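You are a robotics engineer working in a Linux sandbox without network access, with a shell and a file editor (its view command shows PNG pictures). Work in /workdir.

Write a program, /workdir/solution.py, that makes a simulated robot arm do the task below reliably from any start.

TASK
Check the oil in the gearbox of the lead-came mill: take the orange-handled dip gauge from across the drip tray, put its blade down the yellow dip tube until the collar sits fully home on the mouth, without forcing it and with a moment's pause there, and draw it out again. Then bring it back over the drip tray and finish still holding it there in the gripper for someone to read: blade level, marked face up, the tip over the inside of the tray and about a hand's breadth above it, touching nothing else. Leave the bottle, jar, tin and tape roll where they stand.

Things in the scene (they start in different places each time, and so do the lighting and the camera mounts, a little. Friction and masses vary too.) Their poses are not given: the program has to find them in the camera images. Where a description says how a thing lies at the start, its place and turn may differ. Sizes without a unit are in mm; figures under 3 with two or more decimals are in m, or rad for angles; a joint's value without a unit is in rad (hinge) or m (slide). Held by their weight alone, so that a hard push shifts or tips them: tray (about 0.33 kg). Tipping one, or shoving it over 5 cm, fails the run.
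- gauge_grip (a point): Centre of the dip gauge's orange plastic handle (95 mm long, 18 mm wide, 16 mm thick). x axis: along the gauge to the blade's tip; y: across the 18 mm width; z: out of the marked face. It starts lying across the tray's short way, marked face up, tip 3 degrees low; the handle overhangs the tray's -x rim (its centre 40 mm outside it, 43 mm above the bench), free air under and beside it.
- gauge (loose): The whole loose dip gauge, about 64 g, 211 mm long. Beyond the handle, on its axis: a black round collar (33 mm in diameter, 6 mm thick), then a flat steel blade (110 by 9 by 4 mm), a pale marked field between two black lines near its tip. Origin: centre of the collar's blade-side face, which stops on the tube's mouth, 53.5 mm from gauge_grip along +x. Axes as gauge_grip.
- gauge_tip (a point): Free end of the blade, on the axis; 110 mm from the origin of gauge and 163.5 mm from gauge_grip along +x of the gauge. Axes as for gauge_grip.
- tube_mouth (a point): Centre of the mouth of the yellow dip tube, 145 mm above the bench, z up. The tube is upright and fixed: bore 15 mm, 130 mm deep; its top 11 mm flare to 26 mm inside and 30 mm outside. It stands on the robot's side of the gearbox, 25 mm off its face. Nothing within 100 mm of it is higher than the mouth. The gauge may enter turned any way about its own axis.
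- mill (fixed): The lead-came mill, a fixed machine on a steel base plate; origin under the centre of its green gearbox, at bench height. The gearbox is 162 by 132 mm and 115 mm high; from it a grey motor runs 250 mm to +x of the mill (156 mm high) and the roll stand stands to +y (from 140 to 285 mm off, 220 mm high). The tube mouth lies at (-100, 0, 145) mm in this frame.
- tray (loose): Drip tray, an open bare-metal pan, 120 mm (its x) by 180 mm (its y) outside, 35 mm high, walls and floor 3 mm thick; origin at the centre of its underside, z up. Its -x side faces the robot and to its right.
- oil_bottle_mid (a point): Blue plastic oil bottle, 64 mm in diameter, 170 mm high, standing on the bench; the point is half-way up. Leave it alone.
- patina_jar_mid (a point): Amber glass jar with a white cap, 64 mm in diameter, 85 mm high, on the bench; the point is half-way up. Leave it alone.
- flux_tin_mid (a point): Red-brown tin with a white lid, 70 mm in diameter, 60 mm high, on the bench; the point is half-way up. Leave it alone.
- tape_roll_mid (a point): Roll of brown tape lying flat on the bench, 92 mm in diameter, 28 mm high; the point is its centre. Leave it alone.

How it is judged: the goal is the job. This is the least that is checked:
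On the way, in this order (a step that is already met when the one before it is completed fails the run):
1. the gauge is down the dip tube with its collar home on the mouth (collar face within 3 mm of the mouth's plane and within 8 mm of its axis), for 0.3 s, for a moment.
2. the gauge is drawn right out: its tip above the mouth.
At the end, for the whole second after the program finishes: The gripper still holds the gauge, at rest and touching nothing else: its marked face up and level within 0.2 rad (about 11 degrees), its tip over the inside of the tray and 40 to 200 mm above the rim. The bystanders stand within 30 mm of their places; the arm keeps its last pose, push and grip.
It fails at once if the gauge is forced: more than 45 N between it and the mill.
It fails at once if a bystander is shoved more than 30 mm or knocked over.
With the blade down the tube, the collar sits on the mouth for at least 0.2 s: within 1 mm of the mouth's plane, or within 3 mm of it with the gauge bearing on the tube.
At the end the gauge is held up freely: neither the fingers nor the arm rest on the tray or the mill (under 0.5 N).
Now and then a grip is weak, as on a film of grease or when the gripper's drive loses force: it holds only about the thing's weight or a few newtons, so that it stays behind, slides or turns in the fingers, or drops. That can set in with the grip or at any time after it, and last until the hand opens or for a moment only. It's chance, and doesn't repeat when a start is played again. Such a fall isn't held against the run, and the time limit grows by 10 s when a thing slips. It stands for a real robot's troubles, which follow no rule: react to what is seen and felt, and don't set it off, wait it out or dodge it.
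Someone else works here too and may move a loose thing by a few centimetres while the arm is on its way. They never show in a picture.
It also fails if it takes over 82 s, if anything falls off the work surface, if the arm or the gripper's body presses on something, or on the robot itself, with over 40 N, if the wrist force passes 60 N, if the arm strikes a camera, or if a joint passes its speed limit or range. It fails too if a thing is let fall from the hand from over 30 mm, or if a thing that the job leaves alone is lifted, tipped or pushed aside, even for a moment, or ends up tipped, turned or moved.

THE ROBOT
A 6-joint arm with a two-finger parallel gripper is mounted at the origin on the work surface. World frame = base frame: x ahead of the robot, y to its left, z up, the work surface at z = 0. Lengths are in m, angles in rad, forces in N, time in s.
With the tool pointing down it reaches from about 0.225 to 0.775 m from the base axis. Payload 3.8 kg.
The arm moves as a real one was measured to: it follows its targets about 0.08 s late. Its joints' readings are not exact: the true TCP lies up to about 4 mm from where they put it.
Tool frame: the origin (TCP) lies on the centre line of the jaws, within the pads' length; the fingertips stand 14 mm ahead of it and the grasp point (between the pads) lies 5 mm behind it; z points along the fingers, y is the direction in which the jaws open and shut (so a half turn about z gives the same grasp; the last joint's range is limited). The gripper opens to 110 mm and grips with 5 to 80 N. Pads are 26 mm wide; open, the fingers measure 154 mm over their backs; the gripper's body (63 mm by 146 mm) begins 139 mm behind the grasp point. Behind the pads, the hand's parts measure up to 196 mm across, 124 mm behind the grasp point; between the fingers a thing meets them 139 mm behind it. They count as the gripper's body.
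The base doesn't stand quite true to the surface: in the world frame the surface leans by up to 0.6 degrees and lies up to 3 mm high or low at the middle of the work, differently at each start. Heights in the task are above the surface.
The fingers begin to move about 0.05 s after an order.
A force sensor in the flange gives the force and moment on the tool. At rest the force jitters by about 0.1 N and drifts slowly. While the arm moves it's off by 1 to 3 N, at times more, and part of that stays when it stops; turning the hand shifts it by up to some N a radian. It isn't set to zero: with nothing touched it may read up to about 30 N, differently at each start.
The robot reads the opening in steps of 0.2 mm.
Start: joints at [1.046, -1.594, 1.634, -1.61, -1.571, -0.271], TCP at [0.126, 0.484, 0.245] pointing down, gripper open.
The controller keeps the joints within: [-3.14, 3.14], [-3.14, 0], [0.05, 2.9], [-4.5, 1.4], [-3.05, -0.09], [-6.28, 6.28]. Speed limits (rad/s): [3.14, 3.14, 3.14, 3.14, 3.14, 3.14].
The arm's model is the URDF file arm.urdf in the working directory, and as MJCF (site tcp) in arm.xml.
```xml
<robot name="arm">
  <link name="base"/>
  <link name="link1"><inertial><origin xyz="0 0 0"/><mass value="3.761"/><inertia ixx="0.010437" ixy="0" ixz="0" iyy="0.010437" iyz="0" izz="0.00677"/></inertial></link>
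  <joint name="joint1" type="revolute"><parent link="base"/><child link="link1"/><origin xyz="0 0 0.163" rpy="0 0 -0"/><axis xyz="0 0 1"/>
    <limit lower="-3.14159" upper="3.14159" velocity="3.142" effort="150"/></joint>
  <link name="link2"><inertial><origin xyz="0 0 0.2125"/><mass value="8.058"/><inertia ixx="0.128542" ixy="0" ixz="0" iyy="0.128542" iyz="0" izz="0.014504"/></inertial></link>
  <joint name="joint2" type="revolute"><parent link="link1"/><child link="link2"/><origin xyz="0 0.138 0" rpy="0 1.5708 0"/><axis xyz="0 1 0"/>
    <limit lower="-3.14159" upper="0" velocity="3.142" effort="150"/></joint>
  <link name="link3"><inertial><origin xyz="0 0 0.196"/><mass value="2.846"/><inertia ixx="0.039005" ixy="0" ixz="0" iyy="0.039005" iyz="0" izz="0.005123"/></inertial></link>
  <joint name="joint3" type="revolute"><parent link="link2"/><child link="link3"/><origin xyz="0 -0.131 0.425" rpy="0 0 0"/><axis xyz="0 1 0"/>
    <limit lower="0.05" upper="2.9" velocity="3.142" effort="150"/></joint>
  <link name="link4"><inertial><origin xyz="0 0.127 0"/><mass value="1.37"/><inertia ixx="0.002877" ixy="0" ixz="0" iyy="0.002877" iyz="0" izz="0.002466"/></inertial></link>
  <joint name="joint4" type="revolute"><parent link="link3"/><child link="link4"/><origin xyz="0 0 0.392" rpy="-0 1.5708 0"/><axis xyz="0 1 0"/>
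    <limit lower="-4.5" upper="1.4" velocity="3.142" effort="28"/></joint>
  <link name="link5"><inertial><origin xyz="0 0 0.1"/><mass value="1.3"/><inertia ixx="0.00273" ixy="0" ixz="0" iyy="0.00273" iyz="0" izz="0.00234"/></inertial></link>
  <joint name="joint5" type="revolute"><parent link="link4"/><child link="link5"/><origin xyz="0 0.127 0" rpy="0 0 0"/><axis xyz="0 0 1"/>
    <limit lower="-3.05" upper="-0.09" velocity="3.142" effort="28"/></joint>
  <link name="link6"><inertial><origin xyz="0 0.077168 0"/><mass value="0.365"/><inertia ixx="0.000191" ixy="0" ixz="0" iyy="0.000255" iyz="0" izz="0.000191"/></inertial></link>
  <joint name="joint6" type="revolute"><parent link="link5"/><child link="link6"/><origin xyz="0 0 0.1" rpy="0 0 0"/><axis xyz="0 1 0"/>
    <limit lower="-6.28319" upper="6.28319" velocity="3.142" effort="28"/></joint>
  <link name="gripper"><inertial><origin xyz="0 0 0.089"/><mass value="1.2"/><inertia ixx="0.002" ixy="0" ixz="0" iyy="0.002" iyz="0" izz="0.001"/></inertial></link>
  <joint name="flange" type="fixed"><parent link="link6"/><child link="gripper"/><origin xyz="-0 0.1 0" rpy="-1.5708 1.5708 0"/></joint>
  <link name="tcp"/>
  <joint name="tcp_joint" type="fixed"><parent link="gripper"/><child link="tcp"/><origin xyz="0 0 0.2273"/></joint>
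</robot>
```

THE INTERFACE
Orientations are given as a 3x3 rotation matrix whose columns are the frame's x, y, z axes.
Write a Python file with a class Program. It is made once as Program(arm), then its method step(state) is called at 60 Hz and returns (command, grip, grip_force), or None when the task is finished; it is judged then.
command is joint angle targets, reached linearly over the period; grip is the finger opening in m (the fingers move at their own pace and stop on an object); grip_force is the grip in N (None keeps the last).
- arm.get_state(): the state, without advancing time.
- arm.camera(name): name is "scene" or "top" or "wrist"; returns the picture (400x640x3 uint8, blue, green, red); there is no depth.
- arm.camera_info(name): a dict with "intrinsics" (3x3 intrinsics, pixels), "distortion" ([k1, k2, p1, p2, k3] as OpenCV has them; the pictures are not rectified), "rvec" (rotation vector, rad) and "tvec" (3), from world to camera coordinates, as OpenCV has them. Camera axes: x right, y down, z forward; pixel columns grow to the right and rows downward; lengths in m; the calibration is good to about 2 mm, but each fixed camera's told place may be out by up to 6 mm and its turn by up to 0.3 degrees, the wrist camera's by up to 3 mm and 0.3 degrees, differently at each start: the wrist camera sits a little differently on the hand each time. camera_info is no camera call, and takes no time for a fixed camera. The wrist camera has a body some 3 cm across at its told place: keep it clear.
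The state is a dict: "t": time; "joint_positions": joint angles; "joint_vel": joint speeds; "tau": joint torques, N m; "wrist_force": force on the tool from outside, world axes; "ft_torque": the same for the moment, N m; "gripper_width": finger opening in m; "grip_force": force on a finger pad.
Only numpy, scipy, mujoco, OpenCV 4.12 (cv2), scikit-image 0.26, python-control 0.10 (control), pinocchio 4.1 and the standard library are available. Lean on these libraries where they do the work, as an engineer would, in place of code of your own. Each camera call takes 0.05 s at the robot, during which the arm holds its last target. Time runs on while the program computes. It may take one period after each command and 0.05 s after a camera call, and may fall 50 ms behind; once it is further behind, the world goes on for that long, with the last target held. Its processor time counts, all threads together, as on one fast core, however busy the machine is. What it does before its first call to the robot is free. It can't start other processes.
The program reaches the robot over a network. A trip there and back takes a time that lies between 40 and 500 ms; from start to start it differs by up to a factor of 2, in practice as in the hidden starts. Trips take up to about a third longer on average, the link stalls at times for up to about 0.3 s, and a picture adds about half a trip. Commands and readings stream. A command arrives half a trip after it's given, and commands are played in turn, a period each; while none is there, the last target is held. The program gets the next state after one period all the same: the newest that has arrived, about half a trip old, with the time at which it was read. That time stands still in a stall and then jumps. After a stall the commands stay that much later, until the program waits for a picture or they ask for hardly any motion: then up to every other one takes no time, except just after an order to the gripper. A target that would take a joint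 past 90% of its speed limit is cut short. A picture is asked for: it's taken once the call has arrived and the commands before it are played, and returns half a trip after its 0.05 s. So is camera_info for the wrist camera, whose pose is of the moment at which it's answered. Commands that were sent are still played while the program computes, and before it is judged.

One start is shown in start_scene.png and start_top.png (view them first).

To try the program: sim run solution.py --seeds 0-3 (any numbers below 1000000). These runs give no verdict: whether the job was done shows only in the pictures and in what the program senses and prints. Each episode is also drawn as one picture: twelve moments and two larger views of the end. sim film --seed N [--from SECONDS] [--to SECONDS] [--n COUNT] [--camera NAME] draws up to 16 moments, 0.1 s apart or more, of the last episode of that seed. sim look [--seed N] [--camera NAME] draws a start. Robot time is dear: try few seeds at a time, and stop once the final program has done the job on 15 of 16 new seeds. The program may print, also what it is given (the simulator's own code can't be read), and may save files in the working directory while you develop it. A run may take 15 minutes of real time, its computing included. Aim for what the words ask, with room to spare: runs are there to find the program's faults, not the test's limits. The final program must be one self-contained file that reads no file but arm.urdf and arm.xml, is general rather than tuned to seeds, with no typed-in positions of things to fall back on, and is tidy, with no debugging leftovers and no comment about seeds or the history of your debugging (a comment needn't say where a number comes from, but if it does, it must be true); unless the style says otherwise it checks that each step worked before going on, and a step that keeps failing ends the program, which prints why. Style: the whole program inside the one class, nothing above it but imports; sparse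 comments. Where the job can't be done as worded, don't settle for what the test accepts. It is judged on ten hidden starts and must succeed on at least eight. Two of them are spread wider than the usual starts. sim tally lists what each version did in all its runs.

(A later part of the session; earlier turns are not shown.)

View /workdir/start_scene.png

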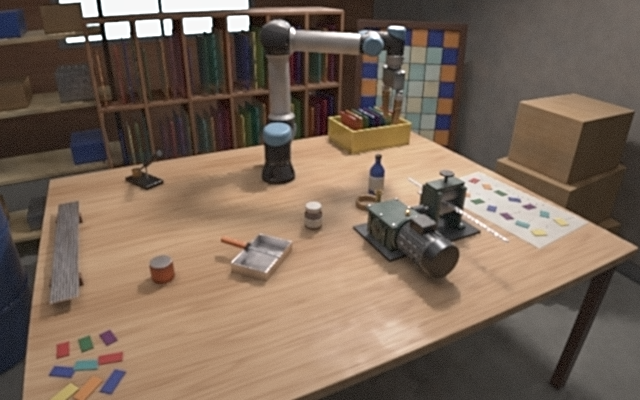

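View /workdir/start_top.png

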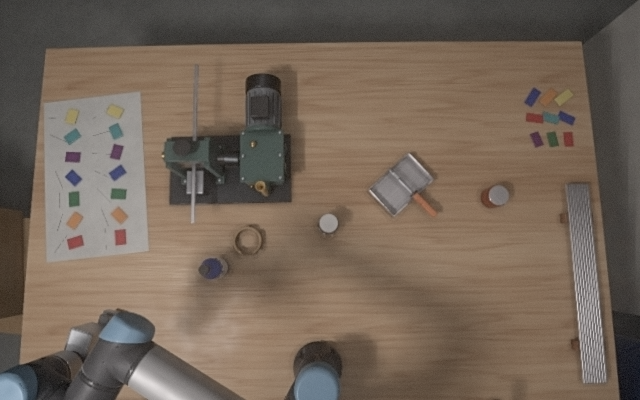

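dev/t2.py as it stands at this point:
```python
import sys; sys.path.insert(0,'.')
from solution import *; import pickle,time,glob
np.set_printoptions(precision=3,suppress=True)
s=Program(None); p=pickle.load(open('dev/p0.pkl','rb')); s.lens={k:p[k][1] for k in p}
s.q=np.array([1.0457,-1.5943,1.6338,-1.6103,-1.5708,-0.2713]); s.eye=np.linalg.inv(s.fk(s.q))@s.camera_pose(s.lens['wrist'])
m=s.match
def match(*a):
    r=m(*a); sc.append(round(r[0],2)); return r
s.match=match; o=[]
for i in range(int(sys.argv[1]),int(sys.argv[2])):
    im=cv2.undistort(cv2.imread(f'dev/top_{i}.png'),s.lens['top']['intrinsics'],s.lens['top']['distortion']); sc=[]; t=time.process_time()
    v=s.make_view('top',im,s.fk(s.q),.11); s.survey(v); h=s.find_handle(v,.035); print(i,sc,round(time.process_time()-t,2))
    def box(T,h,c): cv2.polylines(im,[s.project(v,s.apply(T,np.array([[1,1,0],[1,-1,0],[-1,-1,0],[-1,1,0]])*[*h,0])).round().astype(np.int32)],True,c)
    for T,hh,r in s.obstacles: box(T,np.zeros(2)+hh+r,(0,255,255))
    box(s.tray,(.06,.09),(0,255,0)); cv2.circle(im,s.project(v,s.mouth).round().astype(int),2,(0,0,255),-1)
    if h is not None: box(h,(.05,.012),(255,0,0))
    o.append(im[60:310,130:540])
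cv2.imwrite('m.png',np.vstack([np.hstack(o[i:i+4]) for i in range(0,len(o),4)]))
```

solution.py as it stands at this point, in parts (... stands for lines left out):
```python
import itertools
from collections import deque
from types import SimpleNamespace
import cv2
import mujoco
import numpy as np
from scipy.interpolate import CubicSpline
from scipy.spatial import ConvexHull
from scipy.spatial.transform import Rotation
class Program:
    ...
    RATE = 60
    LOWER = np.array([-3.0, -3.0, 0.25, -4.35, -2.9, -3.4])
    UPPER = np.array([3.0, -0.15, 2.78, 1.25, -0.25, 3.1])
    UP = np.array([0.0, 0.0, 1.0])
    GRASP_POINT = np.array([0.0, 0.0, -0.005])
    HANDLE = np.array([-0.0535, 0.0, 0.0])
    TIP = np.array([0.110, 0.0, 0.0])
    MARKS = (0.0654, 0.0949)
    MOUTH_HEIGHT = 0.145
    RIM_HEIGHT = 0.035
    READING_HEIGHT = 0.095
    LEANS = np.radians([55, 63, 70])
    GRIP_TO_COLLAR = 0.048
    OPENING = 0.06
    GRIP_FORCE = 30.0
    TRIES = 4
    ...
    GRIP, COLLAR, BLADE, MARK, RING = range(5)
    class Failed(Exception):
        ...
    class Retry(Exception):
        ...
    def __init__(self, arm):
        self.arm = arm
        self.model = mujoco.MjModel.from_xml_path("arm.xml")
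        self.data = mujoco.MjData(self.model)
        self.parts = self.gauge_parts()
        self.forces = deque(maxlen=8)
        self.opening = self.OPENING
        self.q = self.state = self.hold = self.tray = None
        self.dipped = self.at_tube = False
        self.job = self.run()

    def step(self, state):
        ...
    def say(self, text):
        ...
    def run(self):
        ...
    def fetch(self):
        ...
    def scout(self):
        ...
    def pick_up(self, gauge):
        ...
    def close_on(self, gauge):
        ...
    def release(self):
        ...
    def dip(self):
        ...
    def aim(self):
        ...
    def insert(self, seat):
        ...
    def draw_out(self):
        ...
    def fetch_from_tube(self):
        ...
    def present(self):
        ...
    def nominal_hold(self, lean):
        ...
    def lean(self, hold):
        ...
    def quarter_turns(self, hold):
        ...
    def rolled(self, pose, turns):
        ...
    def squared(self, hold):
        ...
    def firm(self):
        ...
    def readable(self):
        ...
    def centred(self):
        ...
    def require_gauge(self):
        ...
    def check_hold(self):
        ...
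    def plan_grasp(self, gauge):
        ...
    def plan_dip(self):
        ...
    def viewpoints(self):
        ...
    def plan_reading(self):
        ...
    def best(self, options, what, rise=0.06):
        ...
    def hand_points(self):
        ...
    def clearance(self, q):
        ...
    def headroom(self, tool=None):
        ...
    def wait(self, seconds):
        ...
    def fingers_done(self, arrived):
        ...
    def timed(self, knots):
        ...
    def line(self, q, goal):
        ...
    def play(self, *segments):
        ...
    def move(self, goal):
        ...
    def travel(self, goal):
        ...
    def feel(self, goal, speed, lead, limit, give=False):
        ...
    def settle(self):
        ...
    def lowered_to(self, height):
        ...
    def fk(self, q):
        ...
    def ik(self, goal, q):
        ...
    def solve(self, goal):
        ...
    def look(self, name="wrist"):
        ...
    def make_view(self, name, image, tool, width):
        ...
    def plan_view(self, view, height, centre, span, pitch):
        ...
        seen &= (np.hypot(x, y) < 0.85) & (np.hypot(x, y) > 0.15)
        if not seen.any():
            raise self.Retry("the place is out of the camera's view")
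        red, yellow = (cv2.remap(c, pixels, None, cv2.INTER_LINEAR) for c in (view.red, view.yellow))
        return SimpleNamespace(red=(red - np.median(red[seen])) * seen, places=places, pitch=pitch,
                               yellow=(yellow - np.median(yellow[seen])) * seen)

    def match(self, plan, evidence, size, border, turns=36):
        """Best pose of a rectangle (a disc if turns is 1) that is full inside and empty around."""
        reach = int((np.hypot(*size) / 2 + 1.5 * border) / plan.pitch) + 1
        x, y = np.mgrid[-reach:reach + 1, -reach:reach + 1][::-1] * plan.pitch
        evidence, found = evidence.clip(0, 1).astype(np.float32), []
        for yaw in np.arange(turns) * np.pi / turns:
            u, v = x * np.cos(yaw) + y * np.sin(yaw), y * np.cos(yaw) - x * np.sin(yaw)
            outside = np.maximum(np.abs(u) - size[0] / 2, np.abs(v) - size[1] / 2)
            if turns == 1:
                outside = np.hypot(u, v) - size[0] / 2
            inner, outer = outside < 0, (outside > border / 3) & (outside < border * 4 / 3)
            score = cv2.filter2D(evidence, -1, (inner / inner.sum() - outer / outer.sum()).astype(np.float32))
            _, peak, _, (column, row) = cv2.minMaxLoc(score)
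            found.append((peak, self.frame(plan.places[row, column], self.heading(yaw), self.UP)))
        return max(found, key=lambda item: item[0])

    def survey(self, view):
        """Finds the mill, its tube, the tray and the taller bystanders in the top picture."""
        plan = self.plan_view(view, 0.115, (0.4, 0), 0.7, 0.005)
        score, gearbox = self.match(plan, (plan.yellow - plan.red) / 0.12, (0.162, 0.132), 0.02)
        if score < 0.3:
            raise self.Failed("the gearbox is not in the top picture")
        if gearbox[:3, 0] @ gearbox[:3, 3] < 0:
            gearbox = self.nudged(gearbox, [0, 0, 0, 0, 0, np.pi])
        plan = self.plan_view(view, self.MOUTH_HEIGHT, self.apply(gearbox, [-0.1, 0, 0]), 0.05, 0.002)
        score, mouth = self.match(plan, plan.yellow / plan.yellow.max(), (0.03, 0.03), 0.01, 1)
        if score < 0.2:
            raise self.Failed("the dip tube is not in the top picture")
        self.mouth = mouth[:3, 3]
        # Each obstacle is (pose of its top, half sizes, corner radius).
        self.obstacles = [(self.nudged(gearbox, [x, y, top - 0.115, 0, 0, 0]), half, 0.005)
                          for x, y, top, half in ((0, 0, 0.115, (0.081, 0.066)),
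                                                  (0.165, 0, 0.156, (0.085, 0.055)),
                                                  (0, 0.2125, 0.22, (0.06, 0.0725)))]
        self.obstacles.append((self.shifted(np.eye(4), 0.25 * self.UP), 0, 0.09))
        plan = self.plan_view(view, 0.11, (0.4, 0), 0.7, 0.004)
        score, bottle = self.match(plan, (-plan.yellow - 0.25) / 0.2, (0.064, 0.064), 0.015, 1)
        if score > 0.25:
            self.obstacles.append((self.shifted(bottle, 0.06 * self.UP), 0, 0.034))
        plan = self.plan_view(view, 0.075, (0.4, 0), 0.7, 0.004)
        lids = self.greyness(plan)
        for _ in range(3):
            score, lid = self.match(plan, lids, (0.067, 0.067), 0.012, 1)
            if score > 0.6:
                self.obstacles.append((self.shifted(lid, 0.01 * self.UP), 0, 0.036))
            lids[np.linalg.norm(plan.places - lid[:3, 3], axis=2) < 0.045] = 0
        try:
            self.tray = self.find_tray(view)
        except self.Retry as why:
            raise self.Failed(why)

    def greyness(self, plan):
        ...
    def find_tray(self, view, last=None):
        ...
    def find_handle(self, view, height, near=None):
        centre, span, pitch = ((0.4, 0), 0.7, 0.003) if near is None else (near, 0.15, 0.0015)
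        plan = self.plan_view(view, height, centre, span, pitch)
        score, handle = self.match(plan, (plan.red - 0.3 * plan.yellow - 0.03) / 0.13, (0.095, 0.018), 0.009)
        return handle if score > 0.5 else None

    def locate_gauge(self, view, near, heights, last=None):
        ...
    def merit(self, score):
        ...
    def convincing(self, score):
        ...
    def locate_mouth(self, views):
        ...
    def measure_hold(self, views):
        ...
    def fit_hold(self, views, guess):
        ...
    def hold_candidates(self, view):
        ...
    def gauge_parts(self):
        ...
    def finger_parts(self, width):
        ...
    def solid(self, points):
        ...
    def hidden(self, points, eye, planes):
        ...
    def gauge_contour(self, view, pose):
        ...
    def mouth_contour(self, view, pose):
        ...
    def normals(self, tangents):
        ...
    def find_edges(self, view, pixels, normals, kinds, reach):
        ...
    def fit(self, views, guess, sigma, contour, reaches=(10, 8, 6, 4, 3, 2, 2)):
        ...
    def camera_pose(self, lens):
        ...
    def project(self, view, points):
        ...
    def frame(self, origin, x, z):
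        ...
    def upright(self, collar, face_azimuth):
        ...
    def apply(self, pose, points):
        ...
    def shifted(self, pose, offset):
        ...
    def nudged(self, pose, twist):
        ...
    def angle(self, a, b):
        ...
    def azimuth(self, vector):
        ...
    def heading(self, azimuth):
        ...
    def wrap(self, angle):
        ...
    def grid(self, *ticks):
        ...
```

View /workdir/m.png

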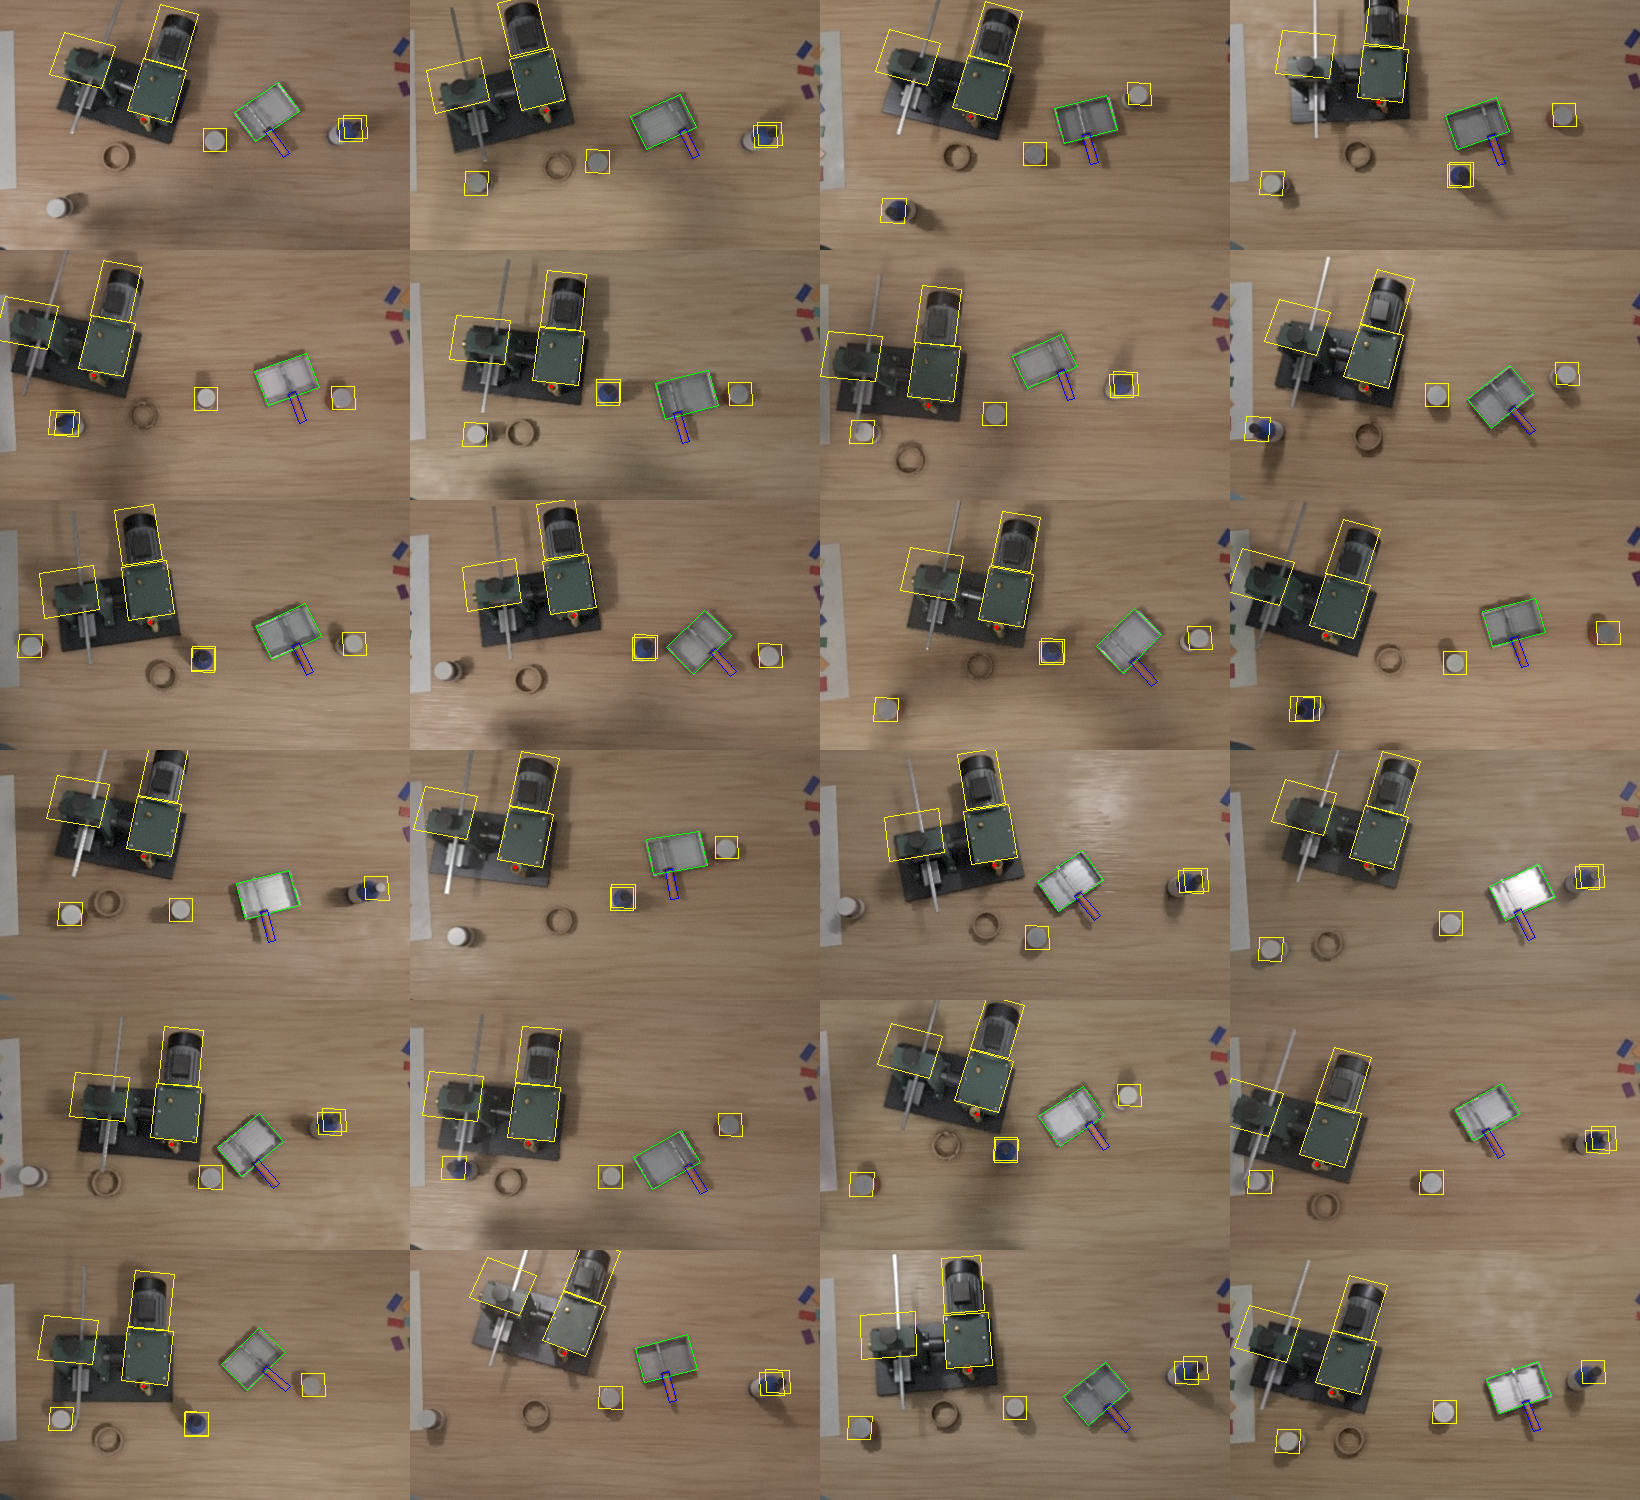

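```bash
cd /workdir; python - <<'E'
s=open('solution.py').read()
a=s.index("    def match(self"); b=s.index("    def survey(self")
s=s[:a]+'''    def match(self, plan, evidence, size, border, turns=45):
        """Score and pose of the rectangle that is fullest inside and emptiest around."""
        evidence, found = evidence.clip(0, 1).astype(np.float32), []
        middle = (len(evidence) - 1) / 2
        boxes = [tuple(2 * round((side + margin) / plan.pitch / 2 - 0.5) + 1 for side in size)
                 for margin in (0, 0.7 * border, 2.7 * border)]
        areas = np.prod(boxes, axis=1).tolist()
        for yaw in np.arange(turns) * np.pi / turns:
            warp = cv2.getRotationMatrix2D((middle, middle), np.degrees(yaw), 1)
            turned = cv2.warpAffine(evidence, warp, evidence.shape)
            inner, gap, outer = (cv2.boxFilter(turned, -1, box, normalize=False) for box in boxes)
            _, peak, _, at = cv2.minMaxLoc(inner / areas[0] - (outer - gap) / (areas[2] - areas[1]))
            place = plan.places[0, 0] + np.r_[cv2.invertAffineTransform(warp) @ (*at, 1), 0] * plan.pitch
            found.append((peak, self.frame(place, self.heading(yaw), self.UP)))
        return max(found, key=lambda item: item[0])

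'''+s[b:]
s=s.replace("        self.arm = arm\n","        cv2.setNumThreads(1)\n        self.arm = arm\n")
s=s.replace("""        score, gearbox = self.match(plan, (plan.yellow - plan.red) / 0.12, (0.162, 0.132), 0.02)""","""        green = plan.yellow - plan.red
        score, gearbox = self.match(plan, green / np.percentile(green, 99.5), (0.162, 0.132), 0.02)""")
s=s.replace("if score < 0.2:\n            raise self.Failed","if score < 0.1:\n            raise self.Failed")
s=s.replace("(0, 0.2125, 0.22, (0.06, 0.0725))","(0, 0.2125, 0.22, (0.08, 0.0725))")
s=s.replace("(0.064, 0.064), 0.015, 1)","(0.056, 0.056), 0.015, 1)").replace("(0.067, 0.067), 0.012, 1)","(0.058, 0.058), 0.014, 1)").replace("(0.03, 0.03), 0.01, 1)","(0.026, 0.026), 0.01, 1)")
s=s.replace("lids = self.greyness(plan)\n        for _ in range(3):","lids = self.greyness(plan)\n        for _ in range(4):").replace("if score > 0.6:\n                self.obs","if score > 0.7:\n                self.obs")
s=s.replace("return handle if score > 0.5","return handle if score > 0.45").replace("((0.4, 0), 0.7, 0.003) if near is None else (near, 0.15, 0.0015)","((0.4, 0), 0.7, 0.0036) if near is None else (near, 0.14, 0.002)")
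open('solution.py','w').write(s)
E
python dev/t2.py 0 24
cat > dev/hook.py <<'E'

import pickle, time
Core=Program
class Program(Core):
    def __init__(s,arm):
        super().__init__(arm); s.shots=[]; s.log=[]; s.notes=[]; s.inj={}
        np.set_printoptions(precision=2,suppress=True)
    def step(s,st):
        if not s.log: s.tag='%d'%abs(int(st['wrist_force'][0]*1000)); print('tag',s.tag)
        try: r=super().step(st)
        except Exception:
            import traceback; print(traceback.format_exc()); r=None
        s.log.append((st,s.q.copy()))
        if r is None or st['t']>80 and not s.inj.get('saved'):
            s.inj['saved']=1; pickle.dump((s.shots,s.log,s.lens,s.eye,s.notes),open(f'dev/run_{s.tag}.pkl','wb'))
        return r if r is None else s.inject(st,r)
    def inject(s,st,r): return r
    def make_view(s,name,image,tool,width):
        s.shots.append((name,image,tool,width,s.state['t'],s.hold)); return super().make_view(name,image,tool,width)
    def fit(s,*a):
        r=super().fit(*a); s.last=np.array(list(r[1].values())); return r
    def measure_hold(s,views):
        m=super().measure_hold(views); s.notes.append((len(s.shots)-1,views[-1].tool@s.hold))
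        s.say(f'   hold #{len(s.shots)-1} moved {m*1e3:.1f} lean {np.degrees(s.lean(s.hold)):.1f} q{s.quarter_turns(s.hold)} gp {s.apply(np.linalg.inv(s.hold),s.GRASP_POINT)*1e3} {s.last[:4]} F {s.state["grip_force"]:.1f}'); return m
    def locate_gauge(s,*a):
        g=super().locate_gauge(*a); s.notes.append((len(s.shots)-1,g)); s.say(f'   gauge #{len(s.shots)-1} {s.apply(g,s.HANDLE)*1e3} pitch {np.degrees(np.arcsin(g[2,0])):.1f} {s.last[:4]}'); return g
    def locate_mouth(s,v):
        m=super().locate_mouth(v); s.say(f'   mouth {m*1e3} from {s.mouth*1e3} {s.last[4]:.2f}'); return m
    def feel(s,goal,*a,**k):
        n=len(s.log); r=yield from super().feel(goal,*a,**k); F=np.array([x[0]['wrist_force'] for x in s.log[n:]]); 
        s.say(f'   feel {r} left {(s.fk(s.q)-goal)[:3,3]*1e3} maxF {np.abs(F-F[0]).max(0)}'); return r
E
cat > mk.sh <<'E'
cat solution.py dev/hook.py $1 > dbg.py
E
sh mk.sh; sim run dbg.py --seeds 0-1
```

```text
0 [0.73, 0.34, 0.91, 0.87, 0.61, 0.57, 0.56, 0.94, 0.58] 7.75
1 [0.7, 0.36, 0.93, 0.85, 0.78, 0.64, 0.63, 0.93, 0.63] 0.79
2 [0.75, 0.37, 0.76, 0.87, 0.7, 0.58, 0.56, 0.94, 0.69] 0.57
3 [0.69, 0.42, 0.63, 0.86, 0.83, 0.74, 0.64, 0.9, 0.66] 0.38
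4 [0.67, 0.39, 0.84, 0.86, 0.83, 0.71, 0.54, 0.94, 0.76] 0.33
5 [0.75, 0.32, 0.73, 0.84, 0.83, 0.67, 0.62, 0.92, 0.77] 0.37
6 [0.78, 0.5, 0.7, 0.87, 0.75, 0.66, 0.59, 0.87, 0.72] 0.44
7 [0.65, 0.3, 0.91, 0.82, 0.71, 0.61, 0.58, 0.91, 0.63] 0.31
8 [0.72, 0.32, 0.63, 0.88, 0.71, 0.68, 0.64, 0.93, 0.7] 0.4
9 [0.75, 0.32, 0.73, 0.87, 0.8, 0.64, 0.51, 0.94, 0.67] 0.41
10 [0.73, 0.35, 0.67, 0.84, 0.82, 0.74, 0.59, 0.94, 0.67] 0.85
11 [0.73, 0.38, 0.77, 0.81, 0.79, 0.79, 0.61, 0.93, 0.79] 0.4
12 [0.72, 0.31, 0.88, 0.89, 0.84, 0.61, 0.58, 0.93, 0.77] 0.63
13 [0.78, 0.42, 0.58, 0.89, 0.85, 0.57, 0.55, 0.93, 0.67] 0.4
14 [0.71, 0.3, 0.89, 0.86, 0.64, 0.58, 0.55, 0.82, 0.76] 0.59
15 [0.71, 0.36, 0.71, 0.86, 0.72, 0.61, 0.55, 0.72, 0.74] 0.44
16 [0.74, 0.34, 0.85, 0.86, 0.66, 0.61, 0.56, 0.95, 0.72] 0.69
17 [0.78, 0.36, 0.64, 0.81, 0.77, 0.54, 0.5, 0.91, 0.74] 0.89
18 [0.74, 0.36, 0.87, 0.86, 0.79, 0.68, 0.58, 0.92, 0.64] 1.41
19 [0.73, 0.37, 0.82, 0.88, 0.65, 0.63, 0.53, 0.89, 0.85] 0.35
20 [0.73, 0.31, 0.8, 0.84, 0.77, 0.7, 0.59, 0.9, 0.69] 0.35
21 [0.67, 0.4, 0.87, 0.84, 0.65, 0.56, 0.51, 0.87, 0.68] 0.74
22 [0.66, 0.36, 0.94, 0.83, 0.82, 0.67, 0.63, 0.94, 0.74] 0.34
23 [0.69, 0.37, 0.89, 0.86, 0.77, 0.62, 0.58, 0.86, 0.61] 0.49
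seed 0: ran (38.05 s, 0.99 s of it while the program computed)
  peaks (forces smoothed over 0.04 s; joint_speed as a share of its limit): {'wrist_N': 7.53, 'joint_speed': 0.65}
  printed:
    tag 8406
      3.6 s     gauge #1 [ 521.07 -298.25   33.53] pitch -0.8 [0.78 0.77 0.39 0.69]
      6.3 s     gauge #2 [ 526.03 -298.19   25.22] pitch 3.3 [0.68 0.53 0.5  0.94]
      8.1 s     feel False left [-0.  0.  0.] maxF [1.18 0.82 1.36]
      9.1 s     hold #3 moved 5.9 lean 54.0 q0 gp [-46.14   3.43   8.73] [0.46 0.55 0.52 0.83] F 30.0
      9.9 s     hold #4 moved 0.5 lean 53.9 q0 gp [-46.     3.68   8.35] [0.43 0.57 0.56 0.87] F 30.0
      9.9 s  gauge picked up
     14.0 s     hold #5 moved 2.5 lean 53.5 q0 gp [-45.32   3.62   5.99] [0.56 0.47 0.87 0.72] F 30.0
     15.0 s     hold #6 moved 0.2 lean 53.4 q0 gp [-45.32   3.78   5.83] [0.55 0.47 0.78 0.71] F 30.0
     15.0 s     mouth [562.98 117.64 146.31] from [565.12 106.98 145.  ] 0.95
     16.0 s     hold #7 moved 0.4 lean 53.3 q0 gp [-45.31   3.56   5.51] [0.58 0.45 0.85 0.74] F 30.0
     18.5 s     feel False left [-0. -0.  0.] maxF [0.58 0.68 0.78]
     21.0 s     feel False left [-0.  0.  0.] maxF [1.1  1.44 1.17]
     22.9 s     feel True left [-0.    0.    9.98] maxF [1.24 0.63 4.14]
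     24.0 s     hold #8 moved 4.6 lean 55.3 q0 gp [-45.17   3.76   6.64] [0.59 0.62 0.16 0.  ] F 30.0
     24.0 s  collar home
     24.0 s  taking a fresh grip while the gauge stands in the tube
     26.8 s     feel False left [-0.  0.  0.] maxF [0.73 1.09 1.09]
     27.8 s     hold #10 moved 2.1 lean 55.0 q0 gp [-47.57   1.96  -0.65] [0.7  0.63 0.46 0.  ] F 30.0
     31.1 s     feel False left [-0.  0. -0.] maxF [2.84 1.21 2.85]
     31.6 s     hold #11 moved 2.5 lean 54.1 q0 gp [-47.53   2.78  -0.75] [0.7  0.62 0.79 0.73] F 30.0
     31.6 s  gauge drawn out
     35.5 s     hold #12 moved 1.5 lean 54.4 q0 gp [-48.11   2.74   0.56] [0.63 0.58 0.55 0.71] F 30.0
     36.6 s     hold #13 moved 0.1 lean 54.4 q0 gp [-48.13   2.72   0.56] [0.61 0.58 0.51 0.69] F 30.0
     36.6 s  holding the gauge level, its tip 95 mm above the tray's rim
seed 1: ran (34.82 s, 0.98 s of it while the program computed)
  peaks (forces smoothed over 0.04 s; joint_speed as a share of its limit): {'wrist_N': 5.96, 'joint_speed': 0.65}
  printed:
    tag 2474
      3.6 s     gauge #1 [ 525.48 -322.02   34.37] pitch -2.4 [0.61 0.68 0.22 0.73]
      6.0 s     gauge #2 [ 526.99 -321.91   38.31] pitch -2.6 [0.71 0.74 0.58 0.67]
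      7.8 s     feel False left [-0.  0.  0.] maxF [1.22 0.66 0.98]
      8.7 s     hold #3 moved 0.3 lean 54.9 q0 gp [-48.29  -0.03   8.06] [0.67 0.72 0.52 0.72] F 30.0
      9.4 s     hold #4 moved 0.7 lean 54.8 q0 gp [-47.96  -0.08   7.41] [0.75 0.69 0.65 0.68] F 30.0
      9.4 s  gauge picked up
     13.3 s     hold #5 moved 3.2 lean 54.2 q0 gp [-46.79   0.18   4.52] [0.86 0.53 0.82 0.77] F 30.0
     14.2 s     hold #6 moved 0.2 lean 54.1 q0 gp [-46.88   0.17   4.39] [0.83 0.51 0.75 0.76] F 30.0
     14.2 s     mouth [600.4  134.35 141.15] from [595.61 126.11 145.  ] 0.90
     15.3 s     hold #7 moved 0.8 lean 54.3 q0 gp [-46.94   0.2    5.12] [0.84 0.47 0.74 0.82] F 30.0
     17.2 s     feel False left [-0.  0.  0.] maxF [0.76 1.06 0.63]
     19.5 s     feel False left [-0. -0.  0.] maxF [0.8  0.94 0.92]
     21.1 s     feel True left [-0.    0.    9.61] maxF [0.55 0.47 4.49]
     22.1 s     hold #8 moved 5.3 lean 56.1 q0 gp [-46.65   0.39   4.74] [0.86 0.74 0.17 0.  ] F 30.0
     22.1 s  collar home
     22.1 s  taking a fresh grip while the gauge stands in the tube
     24.8 s     feel False left [-0. -0.  0.] maxF [0.73 1.27 0.95]
     25.7 s     hold #10 moved 3.9 lean 57.1 q0 gp [-47.72   0.34   0.44] [0.87 0.73 0.12 0.  ] F 30.0
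     27.8 s     feel False left [-0.  0. -0.] maxF [1.08 0.92 1.83]
     28.2 s     hold #11 moved 4.5 lean 55.5 q0 gp [-47.59   0.18   0.29] [0.82 0.63 0.75 0.77] F 30.0
     28.2 s  gauge drawn out
     32.3 s     hold #12 moved 1.4 lean 55.5 q0 gp [-48.05  -0.14   1.58] [0.79 0.63 0.55 0.74] F 30.0
     33.3 s     hold #13 moved 0.1 lean 55.5 q0 gp [-48.15  -0.15   1.59] [0.82 0.53 0.72 0.72] F 30.0
     33.3 s  holding the gauge level, its tip 95 mm above the tray's rim
seed 0 drawn, picture: /workdir/pics/film_5_0.png
seed 1 drawn, picture: /workdir/pics/film_5_1.png
2 run
```

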